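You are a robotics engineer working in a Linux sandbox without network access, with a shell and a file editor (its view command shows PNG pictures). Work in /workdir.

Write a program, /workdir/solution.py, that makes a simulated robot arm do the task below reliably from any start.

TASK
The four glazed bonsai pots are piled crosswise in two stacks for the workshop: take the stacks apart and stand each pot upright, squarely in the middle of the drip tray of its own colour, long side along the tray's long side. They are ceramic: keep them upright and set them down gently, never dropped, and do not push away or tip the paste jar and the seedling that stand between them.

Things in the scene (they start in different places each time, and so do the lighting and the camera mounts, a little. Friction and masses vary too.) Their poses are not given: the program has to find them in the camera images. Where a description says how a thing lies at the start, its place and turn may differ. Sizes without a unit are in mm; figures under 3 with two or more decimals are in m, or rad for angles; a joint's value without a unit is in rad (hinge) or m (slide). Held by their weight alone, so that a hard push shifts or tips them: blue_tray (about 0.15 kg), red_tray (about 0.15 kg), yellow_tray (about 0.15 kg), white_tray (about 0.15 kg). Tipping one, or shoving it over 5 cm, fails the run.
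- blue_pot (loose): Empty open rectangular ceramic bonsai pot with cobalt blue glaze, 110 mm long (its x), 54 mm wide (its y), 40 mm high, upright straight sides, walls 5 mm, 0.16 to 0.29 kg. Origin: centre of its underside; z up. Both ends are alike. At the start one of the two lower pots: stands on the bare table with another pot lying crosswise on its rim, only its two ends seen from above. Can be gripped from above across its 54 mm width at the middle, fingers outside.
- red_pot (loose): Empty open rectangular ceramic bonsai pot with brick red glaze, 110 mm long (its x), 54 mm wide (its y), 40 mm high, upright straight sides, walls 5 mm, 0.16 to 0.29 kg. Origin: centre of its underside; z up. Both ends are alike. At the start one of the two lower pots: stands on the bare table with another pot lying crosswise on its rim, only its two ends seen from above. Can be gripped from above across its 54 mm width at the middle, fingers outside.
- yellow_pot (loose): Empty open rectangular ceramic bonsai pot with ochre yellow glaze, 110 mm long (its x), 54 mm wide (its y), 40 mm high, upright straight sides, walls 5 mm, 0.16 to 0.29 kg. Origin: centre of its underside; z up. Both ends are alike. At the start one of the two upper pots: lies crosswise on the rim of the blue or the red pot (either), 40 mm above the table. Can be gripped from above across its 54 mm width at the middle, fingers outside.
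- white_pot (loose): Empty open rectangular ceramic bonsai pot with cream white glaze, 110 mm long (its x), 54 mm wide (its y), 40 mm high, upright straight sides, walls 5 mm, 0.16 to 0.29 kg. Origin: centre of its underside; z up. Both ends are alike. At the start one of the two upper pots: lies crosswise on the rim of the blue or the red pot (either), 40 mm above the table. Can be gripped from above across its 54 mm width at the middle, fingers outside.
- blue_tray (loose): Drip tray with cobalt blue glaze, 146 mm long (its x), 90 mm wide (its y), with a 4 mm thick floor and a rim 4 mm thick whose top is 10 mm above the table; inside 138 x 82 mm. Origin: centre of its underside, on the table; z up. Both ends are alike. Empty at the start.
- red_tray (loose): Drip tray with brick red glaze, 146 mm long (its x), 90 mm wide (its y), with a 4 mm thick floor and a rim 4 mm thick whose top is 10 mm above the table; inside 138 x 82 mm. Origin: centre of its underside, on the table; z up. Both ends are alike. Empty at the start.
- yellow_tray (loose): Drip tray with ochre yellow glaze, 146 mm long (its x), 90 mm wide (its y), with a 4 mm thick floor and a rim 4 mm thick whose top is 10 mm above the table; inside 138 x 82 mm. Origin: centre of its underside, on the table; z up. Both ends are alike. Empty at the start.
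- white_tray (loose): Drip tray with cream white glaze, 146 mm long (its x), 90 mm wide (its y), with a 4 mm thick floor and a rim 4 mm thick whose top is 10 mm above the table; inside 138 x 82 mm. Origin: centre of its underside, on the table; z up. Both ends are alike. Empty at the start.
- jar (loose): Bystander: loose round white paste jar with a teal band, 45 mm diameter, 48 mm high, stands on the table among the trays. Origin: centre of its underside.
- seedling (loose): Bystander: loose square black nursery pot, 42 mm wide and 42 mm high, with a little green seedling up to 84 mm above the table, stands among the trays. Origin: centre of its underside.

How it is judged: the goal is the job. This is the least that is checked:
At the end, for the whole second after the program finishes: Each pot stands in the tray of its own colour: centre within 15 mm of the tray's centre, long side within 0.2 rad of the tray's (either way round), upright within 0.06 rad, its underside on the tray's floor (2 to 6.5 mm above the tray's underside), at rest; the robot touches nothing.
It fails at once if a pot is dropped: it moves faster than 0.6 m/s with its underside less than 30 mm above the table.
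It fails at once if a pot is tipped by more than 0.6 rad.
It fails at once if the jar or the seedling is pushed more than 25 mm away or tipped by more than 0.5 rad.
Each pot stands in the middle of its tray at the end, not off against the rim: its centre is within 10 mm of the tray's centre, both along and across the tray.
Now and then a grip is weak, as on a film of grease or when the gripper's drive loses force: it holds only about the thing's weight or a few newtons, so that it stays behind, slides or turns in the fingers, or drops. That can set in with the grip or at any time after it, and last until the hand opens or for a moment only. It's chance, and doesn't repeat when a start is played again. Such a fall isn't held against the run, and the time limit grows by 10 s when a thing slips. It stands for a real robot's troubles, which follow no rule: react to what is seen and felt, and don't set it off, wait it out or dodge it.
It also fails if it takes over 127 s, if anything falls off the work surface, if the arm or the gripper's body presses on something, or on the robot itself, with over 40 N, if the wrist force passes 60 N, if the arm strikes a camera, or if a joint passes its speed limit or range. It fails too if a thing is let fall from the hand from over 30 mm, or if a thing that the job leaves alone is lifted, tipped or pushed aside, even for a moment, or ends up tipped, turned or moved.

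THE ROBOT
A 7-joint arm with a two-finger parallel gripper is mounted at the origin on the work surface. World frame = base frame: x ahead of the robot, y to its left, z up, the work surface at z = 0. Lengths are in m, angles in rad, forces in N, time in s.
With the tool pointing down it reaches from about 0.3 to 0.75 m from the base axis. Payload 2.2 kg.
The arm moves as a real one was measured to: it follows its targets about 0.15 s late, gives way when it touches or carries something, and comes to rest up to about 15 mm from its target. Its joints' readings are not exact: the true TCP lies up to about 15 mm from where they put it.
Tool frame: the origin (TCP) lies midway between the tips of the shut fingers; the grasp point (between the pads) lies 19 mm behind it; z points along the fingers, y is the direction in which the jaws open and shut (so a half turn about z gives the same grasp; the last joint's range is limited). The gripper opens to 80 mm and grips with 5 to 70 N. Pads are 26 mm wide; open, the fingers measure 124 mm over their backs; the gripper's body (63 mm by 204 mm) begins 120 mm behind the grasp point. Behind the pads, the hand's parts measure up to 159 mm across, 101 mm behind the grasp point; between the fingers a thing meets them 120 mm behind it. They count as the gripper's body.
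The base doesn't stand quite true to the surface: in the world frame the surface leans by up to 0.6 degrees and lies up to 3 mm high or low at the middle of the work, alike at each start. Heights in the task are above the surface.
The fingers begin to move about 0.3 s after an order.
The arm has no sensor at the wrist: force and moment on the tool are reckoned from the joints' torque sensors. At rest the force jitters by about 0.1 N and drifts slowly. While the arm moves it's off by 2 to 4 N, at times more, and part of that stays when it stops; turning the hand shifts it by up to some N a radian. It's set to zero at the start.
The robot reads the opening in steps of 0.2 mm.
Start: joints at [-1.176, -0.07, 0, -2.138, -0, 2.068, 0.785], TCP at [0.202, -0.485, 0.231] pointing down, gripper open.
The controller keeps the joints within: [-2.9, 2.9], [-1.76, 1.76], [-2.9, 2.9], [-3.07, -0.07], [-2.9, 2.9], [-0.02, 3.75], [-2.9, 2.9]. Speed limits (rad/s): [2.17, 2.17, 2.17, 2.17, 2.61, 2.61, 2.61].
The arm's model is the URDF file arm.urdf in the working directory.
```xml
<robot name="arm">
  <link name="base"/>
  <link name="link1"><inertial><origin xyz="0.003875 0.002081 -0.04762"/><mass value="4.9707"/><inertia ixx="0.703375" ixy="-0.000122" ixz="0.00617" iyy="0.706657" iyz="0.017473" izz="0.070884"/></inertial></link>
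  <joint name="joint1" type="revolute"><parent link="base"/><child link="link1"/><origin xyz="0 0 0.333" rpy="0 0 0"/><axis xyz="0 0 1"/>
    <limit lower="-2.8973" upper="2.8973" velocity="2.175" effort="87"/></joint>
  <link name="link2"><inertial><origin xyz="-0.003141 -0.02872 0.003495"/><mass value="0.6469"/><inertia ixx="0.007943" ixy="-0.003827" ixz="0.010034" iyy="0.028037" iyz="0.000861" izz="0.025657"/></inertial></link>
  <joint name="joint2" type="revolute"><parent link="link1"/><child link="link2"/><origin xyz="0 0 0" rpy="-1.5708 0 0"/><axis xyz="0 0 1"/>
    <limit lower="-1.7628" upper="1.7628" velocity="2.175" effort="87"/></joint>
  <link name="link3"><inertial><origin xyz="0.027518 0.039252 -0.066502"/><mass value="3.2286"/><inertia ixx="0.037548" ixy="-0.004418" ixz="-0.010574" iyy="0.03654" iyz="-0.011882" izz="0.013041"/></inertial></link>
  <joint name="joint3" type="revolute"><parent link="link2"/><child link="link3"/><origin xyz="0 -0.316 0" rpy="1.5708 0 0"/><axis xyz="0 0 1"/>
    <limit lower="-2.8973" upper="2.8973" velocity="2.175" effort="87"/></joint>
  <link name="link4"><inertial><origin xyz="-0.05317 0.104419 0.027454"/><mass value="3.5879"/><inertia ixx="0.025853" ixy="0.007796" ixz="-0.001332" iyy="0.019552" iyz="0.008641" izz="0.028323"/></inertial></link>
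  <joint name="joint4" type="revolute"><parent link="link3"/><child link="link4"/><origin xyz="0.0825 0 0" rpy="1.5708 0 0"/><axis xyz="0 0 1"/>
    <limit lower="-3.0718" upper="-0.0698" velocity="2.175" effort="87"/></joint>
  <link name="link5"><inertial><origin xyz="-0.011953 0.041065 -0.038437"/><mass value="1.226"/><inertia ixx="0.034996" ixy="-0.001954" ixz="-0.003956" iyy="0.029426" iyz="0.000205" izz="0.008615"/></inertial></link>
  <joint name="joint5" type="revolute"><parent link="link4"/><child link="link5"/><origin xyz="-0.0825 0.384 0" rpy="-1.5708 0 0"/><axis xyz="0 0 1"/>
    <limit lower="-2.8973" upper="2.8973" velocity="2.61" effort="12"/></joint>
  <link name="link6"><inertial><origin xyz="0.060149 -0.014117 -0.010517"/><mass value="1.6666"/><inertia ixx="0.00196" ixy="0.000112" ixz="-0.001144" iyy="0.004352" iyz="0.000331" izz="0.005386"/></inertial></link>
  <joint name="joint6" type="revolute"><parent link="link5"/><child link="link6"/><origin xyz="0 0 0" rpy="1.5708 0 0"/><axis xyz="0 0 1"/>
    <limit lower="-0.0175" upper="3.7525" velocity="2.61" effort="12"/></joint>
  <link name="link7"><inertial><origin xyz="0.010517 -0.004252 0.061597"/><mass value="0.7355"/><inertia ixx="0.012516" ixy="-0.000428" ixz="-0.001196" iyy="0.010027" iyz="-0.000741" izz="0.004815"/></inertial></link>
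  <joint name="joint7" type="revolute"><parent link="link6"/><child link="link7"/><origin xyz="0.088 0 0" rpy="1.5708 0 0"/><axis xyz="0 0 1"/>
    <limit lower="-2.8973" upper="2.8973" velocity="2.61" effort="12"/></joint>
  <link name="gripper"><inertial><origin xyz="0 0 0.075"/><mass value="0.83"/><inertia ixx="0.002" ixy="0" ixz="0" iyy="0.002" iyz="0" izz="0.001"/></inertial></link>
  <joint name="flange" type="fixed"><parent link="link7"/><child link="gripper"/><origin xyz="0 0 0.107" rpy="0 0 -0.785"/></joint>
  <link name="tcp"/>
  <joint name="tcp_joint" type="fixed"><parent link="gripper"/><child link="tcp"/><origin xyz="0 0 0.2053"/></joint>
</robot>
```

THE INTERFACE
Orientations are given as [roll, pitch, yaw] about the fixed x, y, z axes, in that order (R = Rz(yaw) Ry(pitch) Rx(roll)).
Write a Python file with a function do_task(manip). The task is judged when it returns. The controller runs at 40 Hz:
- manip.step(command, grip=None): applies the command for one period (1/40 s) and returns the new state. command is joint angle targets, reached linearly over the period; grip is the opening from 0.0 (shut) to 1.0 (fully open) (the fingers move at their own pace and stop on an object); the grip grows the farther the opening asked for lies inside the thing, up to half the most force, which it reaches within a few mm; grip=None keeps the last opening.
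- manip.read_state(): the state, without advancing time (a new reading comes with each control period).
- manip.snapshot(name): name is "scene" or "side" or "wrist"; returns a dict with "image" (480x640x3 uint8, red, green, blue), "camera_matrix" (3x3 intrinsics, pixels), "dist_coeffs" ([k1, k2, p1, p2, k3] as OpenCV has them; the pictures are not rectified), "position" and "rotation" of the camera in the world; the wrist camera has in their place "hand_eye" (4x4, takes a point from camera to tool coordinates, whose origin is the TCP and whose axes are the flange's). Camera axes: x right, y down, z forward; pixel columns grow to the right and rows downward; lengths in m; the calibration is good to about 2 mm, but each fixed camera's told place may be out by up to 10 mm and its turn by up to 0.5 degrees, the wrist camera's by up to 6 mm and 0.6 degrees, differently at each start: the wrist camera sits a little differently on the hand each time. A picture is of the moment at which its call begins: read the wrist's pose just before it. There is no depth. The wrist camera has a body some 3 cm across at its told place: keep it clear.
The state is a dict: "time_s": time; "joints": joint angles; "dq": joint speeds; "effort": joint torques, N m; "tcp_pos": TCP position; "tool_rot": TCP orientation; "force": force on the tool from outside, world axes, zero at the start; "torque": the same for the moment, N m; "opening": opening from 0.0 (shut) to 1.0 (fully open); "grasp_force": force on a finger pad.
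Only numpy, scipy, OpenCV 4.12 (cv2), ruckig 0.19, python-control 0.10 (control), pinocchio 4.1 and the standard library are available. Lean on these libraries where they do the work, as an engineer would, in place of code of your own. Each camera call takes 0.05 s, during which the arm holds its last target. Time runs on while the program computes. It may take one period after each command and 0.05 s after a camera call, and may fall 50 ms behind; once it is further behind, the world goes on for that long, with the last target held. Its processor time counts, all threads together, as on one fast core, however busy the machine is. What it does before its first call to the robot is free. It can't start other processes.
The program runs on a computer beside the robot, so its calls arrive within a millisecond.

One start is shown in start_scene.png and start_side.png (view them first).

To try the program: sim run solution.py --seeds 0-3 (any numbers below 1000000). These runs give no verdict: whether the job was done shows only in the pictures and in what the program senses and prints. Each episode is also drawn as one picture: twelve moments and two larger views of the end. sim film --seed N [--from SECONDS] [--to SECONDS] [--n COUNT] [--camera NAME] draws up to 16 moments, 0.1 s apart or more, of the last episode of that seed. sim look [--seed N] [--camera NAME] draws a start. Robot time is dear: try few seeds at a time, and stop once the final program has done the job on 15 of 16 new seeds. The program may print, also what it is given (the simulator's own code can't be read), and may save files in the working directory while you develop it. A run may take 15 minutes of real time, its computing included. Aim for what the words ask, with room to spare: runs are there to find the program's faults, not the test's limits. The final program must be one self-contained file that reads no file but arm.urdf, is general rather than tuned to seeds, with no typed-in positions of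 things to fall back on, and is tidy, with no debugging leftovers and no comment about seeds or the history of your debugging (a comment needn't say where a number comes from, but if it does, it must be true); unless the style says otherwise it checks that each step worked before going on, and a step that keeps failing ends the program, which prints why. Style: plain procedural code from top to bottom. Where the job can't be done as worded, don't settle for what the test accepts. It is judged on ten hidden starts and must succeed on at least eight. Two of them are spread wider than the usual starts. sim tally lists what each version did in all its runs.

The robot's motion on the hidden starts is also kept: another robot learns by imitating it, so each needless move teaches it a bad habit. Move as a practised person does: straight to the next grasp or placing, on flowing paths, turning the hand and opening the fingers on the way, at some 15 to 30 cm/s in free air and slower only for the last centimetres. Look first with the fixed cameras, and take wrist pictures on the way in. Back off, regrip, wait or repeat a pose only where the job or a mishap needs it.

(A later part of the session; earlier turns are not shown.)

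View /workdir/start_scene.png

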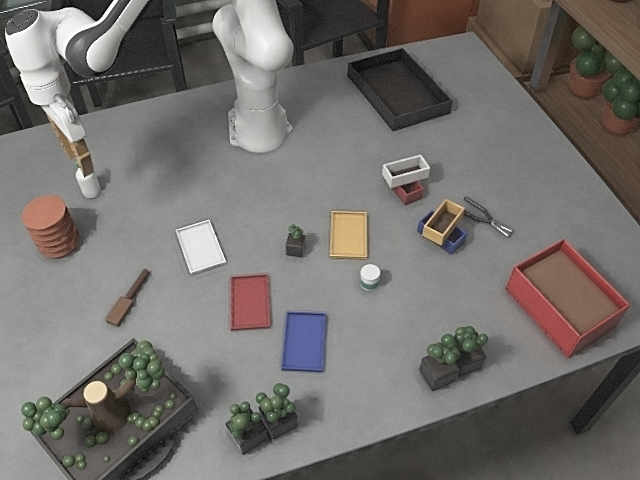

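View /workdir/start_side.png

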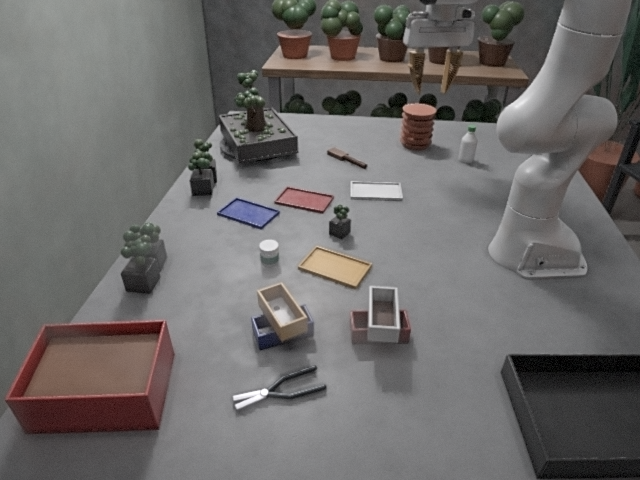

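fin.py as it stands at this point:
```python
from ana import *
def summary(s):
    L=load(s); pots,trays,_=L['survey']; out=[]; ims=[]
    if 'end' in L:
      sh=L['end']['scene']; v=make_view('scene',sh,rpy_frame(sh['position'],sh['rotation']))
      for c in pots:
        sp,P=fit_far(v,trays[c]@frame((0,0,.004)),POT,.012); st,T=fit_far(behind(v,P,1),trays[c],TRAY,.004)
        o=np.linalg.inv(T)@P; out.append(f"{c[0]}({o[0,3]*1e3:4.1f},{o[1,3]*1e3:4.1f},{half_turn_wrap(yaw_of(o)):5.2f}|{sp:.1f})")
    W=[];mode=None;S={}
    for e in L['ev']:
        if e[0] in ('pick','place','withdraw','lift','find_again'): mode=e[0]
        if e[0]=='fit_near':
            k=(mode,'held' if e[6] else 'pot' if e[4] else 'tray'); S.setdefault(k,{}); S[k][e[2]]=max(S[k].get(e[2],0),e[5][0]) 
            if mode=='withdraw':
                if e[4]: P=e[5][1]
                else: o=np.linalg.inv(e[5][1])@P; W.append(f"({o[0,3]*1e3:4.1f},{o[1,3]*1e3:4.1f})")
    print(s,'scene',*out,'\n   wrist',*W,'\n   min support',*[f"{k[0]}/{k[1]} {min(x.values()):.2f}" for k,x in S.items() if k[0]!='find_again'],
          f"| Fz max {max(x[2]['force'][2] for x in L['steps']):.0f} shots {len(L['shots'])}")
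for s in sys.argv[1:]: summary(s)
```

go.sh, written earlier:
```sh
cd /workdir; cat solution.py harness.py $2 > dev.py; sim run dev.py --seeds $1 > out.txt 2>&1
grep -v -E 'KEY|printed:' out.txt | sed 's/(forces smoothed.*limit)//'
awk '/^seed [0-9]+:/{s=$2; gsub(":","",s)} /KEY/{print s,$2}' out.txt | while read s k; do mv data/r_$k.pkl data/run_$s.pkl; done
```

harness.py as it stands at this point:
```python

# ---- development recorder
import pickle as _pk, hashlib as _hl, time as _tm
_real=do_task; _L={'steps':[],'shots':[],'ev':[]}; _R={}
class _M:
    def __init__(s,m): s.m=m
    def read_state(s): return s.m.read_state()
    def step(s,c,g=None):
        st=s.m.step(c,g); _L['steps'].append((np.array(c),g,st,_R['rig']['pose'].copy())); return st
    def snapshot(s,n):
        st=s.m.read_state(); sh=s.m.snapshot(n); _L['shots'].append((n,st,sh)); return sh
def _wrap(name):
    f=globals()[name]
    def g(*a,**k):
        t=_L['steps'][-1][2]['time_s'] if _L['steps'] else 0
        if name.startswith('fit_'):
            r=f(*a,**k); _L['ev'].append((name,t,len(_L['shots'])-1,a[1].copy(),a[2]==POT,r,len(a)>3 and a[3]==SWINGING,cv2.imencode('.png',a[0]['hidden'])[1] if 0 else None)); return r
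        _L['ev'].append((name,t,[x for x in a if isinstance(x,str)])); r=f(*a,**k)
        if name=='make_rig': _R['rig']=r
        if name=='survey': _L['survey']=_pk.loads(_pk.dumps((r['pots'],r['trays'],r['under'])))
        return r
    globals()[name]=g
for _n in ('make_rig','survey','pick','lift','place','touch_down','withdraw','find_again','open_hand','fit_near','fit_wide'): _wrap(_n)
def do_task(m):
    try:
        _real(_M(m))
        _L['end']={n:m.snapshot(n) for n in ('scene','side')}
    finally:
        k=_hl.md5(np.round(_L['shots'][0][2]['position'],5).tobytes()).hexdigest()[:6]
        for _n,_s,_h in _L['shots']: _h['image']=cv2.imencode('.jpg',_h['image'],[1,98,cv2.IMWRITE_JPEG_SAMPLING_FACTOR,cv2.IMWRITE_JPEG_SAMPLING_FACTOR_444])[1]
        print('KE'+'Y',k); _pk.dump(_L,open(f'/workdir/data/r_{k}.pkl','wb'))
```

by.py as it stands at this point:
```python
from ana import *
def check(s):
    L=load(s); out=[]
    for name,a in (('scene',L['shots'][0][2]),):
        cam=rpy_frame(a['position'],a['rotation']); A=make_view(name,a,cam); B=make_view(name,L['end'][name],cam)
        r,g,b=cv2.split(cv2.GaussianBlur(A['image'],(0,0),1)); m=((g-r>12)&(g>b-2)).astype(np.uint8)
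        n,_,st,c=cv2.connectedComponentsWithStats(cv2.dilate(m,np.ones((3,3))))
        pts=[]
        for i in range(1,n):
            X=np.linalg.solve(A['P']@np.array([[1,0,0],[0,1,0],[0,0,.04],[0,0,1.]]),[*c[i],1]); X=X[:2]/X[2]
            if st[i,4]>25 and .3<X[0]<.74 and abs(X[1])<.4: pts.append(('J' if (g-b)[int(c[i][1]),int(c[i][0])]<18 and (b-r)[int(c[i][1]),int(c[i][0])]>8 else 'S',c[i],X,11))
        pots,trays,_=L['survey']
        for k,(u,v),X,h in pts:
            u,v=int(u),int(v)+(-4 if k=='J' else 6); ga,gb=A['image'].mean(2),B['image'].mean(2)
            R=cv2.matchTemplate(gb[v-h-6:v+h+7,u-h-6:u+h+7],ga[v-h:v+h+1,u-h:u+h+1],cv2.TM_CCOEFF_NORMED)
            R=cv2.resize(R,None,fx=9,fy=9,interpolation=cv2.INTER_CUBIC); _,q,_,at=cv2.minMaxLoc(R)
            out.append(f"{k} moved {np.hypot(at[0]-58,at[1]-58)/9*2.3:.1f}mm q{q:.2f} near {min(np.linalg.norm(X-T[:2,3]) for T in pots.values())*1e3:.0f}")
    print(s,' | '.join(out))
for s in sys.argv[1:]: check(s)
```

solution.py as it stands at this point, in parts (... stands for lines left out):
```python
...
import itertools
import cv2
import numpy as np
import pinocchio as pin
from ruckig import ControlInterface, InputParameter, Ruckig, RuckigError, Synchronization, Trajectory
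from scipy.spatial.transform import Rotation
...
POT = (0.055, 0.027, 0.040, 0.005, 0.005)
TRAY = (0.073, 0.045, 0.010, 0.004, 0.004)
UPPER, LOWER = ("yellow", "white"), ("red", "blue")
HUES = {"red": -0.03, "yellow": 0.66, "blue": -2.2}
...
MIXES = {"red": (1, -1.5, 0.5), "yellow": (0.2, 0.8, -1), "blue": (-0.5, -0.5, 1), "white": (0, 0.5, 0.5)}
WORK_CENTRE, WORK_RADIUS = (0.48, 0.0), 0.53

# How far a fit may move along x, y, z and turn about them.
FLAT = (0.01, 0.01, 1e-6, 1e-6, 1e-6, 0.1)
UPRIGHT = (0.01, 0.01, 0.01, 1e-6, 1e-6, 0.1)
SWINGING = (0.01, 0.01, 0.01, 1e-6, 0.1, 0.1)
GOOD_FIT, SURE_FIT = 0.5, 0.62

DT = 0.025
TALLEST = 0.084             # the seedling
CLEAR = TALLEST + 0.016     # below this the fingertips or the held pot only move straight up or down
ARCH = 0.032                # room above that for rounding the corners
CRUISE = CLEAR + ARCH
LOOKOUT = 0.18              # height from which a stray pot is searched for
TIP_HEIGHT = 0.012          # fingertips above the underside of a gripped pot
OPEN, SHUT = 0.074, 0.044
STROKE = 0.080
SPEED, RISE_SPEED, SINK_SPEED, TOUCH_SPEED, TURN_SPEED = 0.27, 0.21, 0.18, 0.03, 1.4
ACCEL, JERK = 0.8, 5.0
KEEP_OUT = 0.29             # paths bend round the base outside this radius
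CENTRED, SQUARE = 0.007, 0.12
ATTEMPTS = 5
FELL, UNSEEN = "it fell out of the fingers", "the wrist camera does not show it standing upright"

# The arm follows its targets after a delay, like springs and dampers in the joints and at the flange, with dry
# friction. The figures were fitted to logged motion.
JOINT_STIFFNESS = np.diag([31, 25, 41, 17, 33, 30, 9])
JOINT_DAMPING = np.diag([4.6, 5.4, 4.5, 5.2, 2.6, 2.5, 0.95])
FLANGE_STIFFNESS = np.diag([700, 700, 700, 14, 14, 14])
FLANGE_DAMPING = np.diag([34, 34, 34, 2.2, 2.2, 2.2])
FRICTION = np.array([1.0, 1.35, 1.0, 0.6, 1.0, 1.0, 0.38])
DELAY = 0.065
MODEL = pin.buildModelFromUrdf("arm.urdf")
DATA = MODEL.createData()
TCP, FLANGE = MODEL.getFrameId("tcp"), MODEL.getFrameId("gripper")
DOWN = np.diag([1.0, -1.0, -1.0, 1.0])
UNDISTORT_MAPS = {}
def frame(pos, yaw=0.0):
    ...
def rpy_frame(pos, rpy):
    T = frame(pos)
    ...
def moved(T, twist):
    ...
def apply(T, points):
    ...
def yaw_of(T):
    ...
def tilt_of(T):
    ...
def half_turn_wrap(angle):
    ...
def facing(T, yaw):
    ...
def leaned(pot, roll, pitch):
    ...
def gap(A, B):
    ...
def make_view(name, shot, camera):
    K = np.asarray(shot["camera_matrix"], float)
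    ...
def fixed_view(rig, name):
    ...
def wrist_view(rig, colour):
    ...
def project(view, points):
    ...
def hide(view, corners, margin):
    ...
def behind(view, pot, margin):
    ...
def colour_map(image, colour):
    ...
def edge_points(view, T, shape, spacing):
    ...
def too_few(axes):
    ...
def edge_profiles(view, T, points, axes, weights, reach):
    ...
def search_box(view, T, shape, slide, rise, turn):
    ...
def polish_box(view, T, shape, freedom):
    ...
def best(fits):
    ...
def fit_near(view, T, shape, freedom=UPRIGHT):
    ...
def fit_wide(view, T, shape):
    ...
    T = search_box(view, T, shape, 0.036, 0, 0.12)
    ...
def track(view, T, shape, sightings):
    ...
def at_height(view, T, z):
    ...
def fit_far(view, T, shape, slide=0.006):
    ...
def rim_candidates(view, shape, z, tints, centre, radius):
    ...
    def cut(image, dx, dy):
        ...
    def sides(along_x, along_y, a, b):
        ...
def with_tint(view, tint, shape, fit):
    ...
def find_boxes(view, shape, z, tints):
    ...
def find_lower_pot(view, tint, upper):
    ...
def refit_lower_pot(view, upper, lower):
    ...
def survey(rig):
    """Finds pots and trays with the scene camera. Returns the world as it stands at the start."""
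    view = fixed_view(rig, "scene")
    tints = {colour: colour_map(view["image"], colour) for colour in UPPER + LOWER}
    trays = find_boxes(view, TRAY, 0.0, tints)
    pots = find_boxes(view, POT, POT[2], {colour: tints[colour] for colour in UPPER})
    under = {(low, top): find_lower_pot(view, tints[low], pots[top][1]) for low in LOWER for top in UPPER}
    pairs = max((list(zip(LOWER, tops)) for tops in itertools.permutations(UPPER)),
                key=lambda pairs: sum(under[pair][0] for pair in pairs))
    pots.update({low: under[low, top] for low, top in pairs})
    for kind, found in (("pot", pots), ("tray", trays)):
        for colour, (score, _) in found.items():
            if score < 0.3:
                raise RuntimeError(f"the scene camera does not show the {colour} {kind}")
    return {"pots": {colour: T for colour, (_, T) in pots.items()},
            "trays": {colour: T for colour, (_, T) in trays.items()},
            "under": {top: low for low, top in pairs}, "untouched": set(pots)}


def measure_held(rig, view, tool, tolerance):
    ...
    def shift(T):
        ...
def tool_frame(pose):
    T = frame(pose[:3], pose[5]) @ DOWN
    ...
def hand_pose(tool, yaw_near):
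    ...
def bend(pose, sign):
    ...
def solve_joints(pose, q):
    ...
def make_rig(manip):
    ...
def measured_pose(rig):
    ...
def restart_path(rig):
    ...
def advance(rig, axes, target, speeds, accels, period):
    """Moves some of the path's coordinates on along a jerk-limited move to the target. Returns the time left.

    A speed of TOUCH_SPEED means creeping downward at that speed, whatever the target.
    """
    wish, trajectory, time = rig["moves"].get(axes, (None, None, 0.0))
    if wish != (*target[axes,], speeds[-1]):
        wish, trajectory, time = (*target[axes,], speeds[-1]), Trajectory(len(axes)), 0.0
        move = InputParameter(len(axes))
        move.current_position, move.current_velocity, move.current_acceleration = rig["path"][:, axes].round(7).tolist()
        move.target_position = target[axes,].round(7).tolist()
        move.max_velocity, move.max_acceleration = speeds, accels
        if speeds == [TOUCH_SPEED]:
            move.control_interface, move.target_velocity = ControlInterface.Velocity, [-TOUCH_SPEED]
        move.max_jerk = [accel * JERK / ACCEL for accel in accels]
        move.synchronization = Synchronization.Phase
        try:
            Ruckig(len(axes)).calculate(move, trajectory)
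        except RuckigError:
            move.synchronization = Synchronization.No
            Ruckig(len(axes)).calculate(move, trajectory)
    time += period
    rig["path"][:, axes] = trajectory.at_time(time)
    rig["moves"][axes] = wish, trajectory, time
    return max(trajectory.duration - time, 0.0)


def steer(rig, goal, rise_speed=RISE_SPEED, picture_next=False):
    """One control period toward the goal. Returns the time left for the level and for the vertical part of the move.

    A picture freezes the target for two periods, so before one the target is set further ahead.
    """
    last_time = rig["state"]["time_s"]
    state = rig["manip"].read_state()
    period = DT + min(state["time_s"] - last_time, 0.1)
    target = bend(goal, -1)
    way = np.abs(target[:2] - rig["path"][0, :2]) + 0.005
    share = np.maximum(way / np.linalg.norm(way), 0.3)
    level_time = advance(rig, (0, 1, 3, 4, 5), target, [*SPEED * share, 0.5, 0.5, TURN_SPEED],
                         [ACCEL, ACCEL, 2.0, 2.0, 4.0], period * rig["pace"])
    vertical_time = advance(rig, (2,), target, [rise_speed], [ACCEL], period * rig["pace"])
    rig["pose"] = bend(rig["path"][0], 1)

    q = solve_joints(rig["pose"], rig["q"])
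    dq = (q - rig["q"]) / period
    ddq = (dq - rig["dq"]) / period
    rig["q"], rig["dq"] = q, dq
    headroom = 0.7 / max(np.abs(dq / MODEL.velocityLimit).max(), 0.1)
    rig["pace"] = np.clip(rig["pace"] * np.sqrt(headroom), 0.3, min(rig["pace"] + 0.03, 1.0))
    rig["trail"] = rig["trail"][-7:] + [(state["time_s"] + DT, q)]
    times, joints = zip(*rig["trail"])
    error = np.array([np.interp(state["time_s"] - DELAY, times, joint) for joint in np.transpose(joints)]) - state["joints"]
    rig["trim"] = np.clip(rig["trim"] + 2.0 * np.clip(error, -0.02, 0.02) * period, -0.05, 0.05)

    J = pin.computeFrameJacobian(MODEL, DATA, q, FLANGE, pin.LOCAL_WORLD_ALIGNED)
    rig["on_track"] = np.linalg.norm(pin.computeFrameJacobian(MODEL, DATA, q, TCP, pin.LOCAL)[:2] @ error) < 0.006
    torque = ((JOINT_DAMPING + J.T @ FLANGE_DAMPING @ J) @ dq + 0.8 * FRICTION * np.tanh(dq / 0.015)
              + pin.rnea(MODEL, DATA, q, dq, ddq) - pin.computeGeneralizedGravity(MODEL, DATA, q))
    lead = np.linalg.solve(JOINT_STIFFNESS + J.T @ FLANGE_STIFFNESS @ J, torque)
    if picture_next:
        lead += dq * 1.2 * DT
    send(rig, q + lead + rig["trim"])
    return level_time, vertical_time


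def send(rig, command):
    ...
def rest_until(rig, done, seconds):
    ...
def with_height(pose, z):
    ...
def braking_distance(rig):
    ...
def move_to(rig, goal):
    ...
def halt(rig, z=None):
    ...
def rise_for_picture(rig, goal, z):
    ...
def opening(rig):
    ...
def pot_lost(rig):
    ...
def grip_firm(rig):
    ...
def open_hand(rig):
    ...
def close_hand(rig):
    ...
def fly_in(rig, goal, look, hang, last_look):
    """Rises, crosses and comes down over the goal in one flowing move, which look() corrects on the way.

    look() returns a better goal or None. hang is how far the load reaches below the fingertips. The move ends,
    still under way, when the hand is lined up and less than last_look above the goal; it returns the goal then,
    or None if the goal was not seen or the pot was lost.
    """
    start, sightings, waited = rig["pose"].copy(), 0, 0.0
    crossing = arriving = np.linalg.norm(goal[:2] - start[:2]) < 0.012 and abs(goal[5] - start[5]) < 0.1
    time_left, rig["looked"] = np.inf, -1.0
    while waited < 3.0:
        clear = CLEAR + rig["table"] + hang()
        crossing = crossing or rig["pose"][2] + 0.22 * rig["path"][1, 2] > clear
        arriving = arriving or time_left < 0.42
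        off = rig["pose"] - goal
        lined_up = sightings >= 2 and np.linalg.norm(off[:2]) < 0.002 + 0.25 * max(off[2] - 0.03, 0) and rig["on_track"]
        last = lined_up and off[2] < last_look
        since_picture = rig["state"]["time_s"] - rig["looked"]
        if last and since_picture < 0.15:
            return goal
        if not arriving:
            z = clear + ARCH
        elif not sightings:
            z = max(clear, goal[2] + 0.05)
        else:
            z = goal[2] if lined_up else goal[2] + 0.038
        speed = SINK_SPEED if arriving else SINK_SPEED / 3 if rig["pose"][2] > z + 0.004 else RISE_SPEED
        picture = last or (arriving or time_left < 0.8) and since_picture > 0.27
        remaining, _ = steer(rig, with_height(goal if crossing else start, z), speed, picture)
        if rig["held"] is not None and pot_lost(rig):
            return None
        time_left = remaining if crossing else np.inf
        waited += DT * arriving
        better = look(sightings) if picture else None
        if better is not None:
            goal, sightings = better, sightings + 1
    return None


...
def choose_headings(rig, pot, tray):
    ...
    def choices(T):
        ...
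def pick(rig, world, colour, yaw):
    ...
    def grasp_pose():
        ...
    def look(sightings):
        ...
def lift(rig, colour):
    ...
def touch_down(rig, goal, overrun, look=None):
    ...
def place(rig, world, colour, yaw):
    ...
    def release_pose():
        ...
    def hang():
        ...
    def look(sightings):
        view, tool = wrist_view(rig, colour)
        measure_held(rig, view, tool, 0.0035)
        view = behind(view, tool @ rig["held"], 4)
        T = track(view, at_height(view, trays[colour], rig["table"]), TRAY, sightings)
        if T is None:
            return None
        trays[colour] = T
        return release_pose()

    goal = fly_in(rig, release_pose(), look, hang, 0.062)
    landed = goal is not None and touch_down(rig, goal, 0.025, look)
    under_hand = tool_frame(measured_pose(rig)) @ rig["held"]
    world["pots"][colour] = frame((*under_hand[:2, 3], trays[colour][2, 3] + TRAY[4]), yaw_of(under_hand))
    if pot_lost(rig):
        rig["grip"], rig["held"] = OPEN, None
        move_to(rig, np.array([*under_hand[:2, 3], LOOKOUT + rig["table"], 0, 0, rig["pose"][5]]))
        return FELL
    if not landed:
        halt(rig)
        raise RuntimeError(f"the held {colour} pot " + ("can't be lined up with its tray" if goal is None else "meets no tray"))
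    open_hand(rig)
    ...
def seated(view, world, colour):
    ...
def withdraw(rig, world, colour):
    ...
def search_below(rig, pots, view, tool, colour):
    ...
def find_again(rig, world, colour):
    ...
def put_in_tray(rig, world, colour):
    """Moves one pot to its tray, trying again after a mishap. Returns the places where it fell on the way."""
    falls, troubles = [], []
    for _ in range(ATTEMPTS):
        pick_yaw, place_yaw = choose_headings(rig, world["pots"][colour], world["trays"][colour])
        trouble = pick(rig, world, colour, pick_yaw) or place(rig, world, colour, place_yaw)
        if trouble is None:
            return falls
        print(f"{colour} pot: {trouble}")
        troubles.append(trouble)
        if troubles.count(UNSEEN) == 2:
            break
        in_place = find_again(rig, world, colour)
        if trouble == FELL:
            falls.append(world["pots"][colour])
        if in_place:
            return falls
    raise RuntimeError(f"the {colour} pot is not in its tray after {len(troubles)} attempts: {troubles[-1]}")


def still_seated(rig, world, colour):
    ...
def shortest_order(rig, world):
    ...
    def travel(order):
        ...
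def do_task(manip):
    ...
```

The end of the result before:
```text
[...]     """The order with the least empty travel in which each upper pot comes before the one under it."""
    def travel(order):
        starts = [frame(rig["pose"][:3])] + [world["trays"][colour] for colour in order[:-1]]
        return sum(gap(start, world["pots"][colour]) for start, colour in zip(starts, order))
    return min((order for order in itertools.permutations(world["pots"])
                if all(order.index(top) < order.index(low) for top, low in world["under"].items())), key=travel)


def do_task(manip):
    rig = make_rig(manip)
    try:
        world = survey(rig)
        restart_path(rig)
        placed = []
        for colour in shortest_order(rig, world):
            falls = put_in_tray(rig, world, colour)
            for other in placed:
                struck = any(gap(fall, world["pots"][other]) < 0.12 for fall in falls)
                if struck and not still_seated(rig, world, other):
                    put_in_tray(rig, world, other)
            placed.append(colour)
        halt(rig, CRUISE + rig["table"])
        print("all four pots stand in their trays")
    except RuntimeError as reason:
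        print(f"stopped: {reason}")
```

```bash
cd /workdir; python - <<'E'
s=open('solution.py').read()
def R(a,b,n=1):
    global s
    assert s.count(a)==n,(s.count(a),a)
    s=s.replace(a,b)
R('''    time_left, rig["looked"] = np.inf, -1.0
''','''    time_left, rig["looked"] = (0.0 if arriving else np.inf), -1.0
''')
R('''        if not arriving:
            z = clear + ARCH
        elif not sightings:
            z = max(clear, goal[2] + 0.05)
        else:
            z = goal[2] if lined_up else goal[2] + 0.038
        speed = SINK_SPEED if arriving else SINK_SPEED / 3 if rig["pose"][2] > z + 0.004 else RISE_SPEED
''','''        if not arriving:
            z = clear + ARCH
            speed = SINK_SPEED / 3 if rig["pose"][2] > z + 0.004 else RISE_SPEED
        elif not sightings or time_left > 0.45:
            z, speed = max(clear, goal[2] + 0.045), SINK_SPEED
        else:
            z, speed = (goal[2] if lined_up else goal[2] + 0.038), SINK_SPEED
''')
R('''        lined_up = sightings >= 2 and np.linalg.norm(off[:2]) < 0.002 + 0.25 * max(off[2] - 0.03, 0) and rig["on_track"]
''','''        funnel = 0.002 + 0.25 * max(off[2] - 0.03, 0)
        lined_up = sightings >= 2 and np.linalg.norm(off[:2]) < funnel and rig["on_track"]
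''')
R('''        troubles.append(trouble)
''','''        troubles.append(trouble)
        world["untouched"].discard(colour)
''')
R('''        T = track(view, at_height(view, trays[colour], rig["table"]), TRAY, sightings)
''','''        z = np.clip(trays[colour][2, 3], rig["table"] - 0.005, rig["table"] + 0.005)
        T = track(view, at_height(view, trays[colour], z), TRAY, sightings)
''')
R('''    error = np.array([np.interp(state["time_s"] - DELAY, times, joint) for joint in np.transpose(joints)]) - state["joints"]
''','''    due = [np.interp(state["time_s"] - DELAY, times, joint) for joint in np.transpose(joints)]
    error = np.array(due) - state["joints"]
''')
R('''        raise RuntimeError(f"the held {colour} pot " + ("can't be lined up with its tray" if goal is None else "meets no tray"))
''','''        reason = "can't be lined up with its tray" if goal is None else "meets no tray on the way down"
        raise RuntimeError(f"the held {colour} pot {reason}")
''')
R('''        move.current_position, move.current_velocity, move.current_acceleration = rig["path"][:, axes].round(7).tolist()
''','''        now = rig["path"][:, axes].round(7).tolist()
        move.current_position, move.current_velocity, move.current_acceleration = now
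''')
R('key=lambda pairs: sum(under[pair][0] for pair in pairs))','key=lambda option: sum(under[pair][0] for pair in option))')
R('GOOD_FIT, SURE_FIT = 0.5, 0.62\n','GOOD_FIT, SURE_FIT = 0.5, 0.62     # edge support that is accepted, and that needs no wider search\n')
R('CENTRED, SQUARE = 0.007, 0.12\n','CENTRED, SQUARE = 0.007, 0.12  # offset and turn beyond which a pot is placed again\n')
open('solution.py','w').write(s)
h=open('harness.py').read()
h=h.replace("        _real(_M(m))\n","        _L['side0']=m.snapshot('side'); _real(_M(m))\n")
open('harness.py','w').write(h)
b=open('by.py').read()
b=b.replace("for name,a in (('scene',L['shots'][0][2]),):","for name,a in (('scene',L['shots'][0][2]),('side',L['side0'])):")
b=b.replace("cv2.GaussianBlur(A['image'],(0,0),1)); m=((g-r>12)&(g>b-2))","cv2.GaussianBlur(A['image'],(0,0),1)*(lambda w:w.mean()/w)(np.median(A['image'][200:400,200:450].reshape(-1,3),axis=0))); m=((g-r>7)&(g>b-1))").replace('st[i,4]>25','st[i,4]>30')
b=b.replace("""out.append(f"{k} moved""","""out.append(f"{name[:2]} {k} moved""").replace("    print(s,","    print(s,")
open('by.py','w').write(b)
E
awk 'length>120' solution.py; python -m pyflakes solution.py 2>/dev/null; bash go.sh 100-103; python fin.py 100 101 102 103; python by.py 100 101 102 103
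```

```text
    """A wrist picture for fitting things of one glaze, the fingers masked out, and the tool's pose when it was taken."""
seed 100: ran (33.93 s, 0.8 s of it while the program computed)
  peaks : {'wrist_N': 7.15, 'joint_speed': 0.56}
    yellow pot: it slipped in the fingers while being lifted
    all four pots stand in their trays
seed 101: ran (32.23 s, 0.86 s of it while the program computed)
  peaks : {'wrist_N': 8.36, 'joint_speed': 0.76}
    white pot: it slipped in the fingers while being lifted
    all four pots stand in their trays
seed 102: ran (31.06 s, 1.01 s of it while the program computed)
  peaks : {'wrist_N': 8.83, 'joint_speed': 0.59}
    all four pots stand in their trays
seed 103: ran (30.12 s, 0.79 s of it while the program computed)
  peaks : {'wrist_N': 7.7, 'joint_speed': 0.71}
    all four pots stand in their trays
seed 100 drawn, picture: /workdir/pics/film_43_100.png
seed 101 drawn, picture: /workdir/pics/film_43_101.png
seed 102 drawn, picture: /workdir/pics/film_43_102.png
seed 103 drawn, picture: /workdir/pics/film_43_103.png
4 run
100 scene y( 1.6, 1.2,-0.03|1.0) w(-1.7,-3.0,-0.02|1.1) r(-1.4,-0.8,-0.00|1.0) b(-0.9, 1.1,-0.04|1.1) 
   wrist (-0.6,-0.3) ( 0.6,-2.1) ( 1.2,-2.4) ( 0.7, 0.8) 
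   min support pick/pot 0.00 lift/held 0.66 place/held 0.65 place/tray 0.42 withdraw/pot 0.58 withdraw/tray 0.70 | Fz max 17 shots 48
101 scene y(-2.7, 0.3,-0.00|1.0) w(-0.5, 2.2,-0.01|1.0) r( 3.6, 6.3,-0.04|0.9) b( 2.3,-1.9, 0.02|1.0) 
   wrist ( 1.0,-0.5) ( 2.3,-0.5) ( 3.7,-0.9) ( 1.8,-2.3) 
   min support pick/pot 0.81 lift/held 0.80 place/held 0.69 place/tray 0.00 withdraw/pot 0.65 withdraw/tray 0.83 | Fz max 18 shots 49
102 scene y(-0.2,-6.1,-0.03|0.9) w(-1.5, 4.7,-0.01|1.0) r(-0.2, 0.8,-0.01|0.9) b(-0.9,-1.2,-0.02|1.0) 
   wrist ( 0.6,-0.3) ( 2.9,-1.3) (-1.5,-1.0) (-2.6, 0.6) 
   min support pick/pot 0.00 lift/held 0.80 place/held 0.68 place/tray 0.00 withdraw/pot 0.66 withdraw/tray 0.81 | Fz max 14 shots 48
103 scene y(-1.4, 7.4,-0.04|1.0) w( 1.4,-0.7, 0.00|1.0) r( 1.4, 1.1,-0.01|1.0) b(-0.2, 1.6, 0.00|1.0) 
   wrist ( 1.2, 0.2) ( 2.7,-1.8) (-2.0,-0.2) ( 2.0,-1.6) 
   min support pick/pot 0.81 lift/held 0.64 place/held 0.61 place/tray 0.00 withdraw/pot 0.55 withdraw/tray 0.78 | Fz max 18 shots 44
100 sc J moved 0.0mm q0.99 near 275 | sc S moved 0.3mm q0.98 near 237 | si S moved 0.4mm q0.90 near 180 | si J moved 0.4mm q0.99 near 211
101 sc J moved 0.4mm q0.97 near 146 | sc S moved 0.5mm q0.94 near 74 | si J moved 0.4mm q0.98 near 208
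102 sc J moved 1.0mm q0.94 near 98 | sc S moved 0.0mm q0.99 near 213 | si S moved 1.4mm q0.67 near 223 | si S moved 0.8mm q0.96 near 137
103 sc J moved 0.0mm q1.00 near 136 | sc S moved 0.0mm q0.98 near 195 | si S moved 0.3mm q0.97 near 173 | si J moved 0.9mm q0.75 near 74
```

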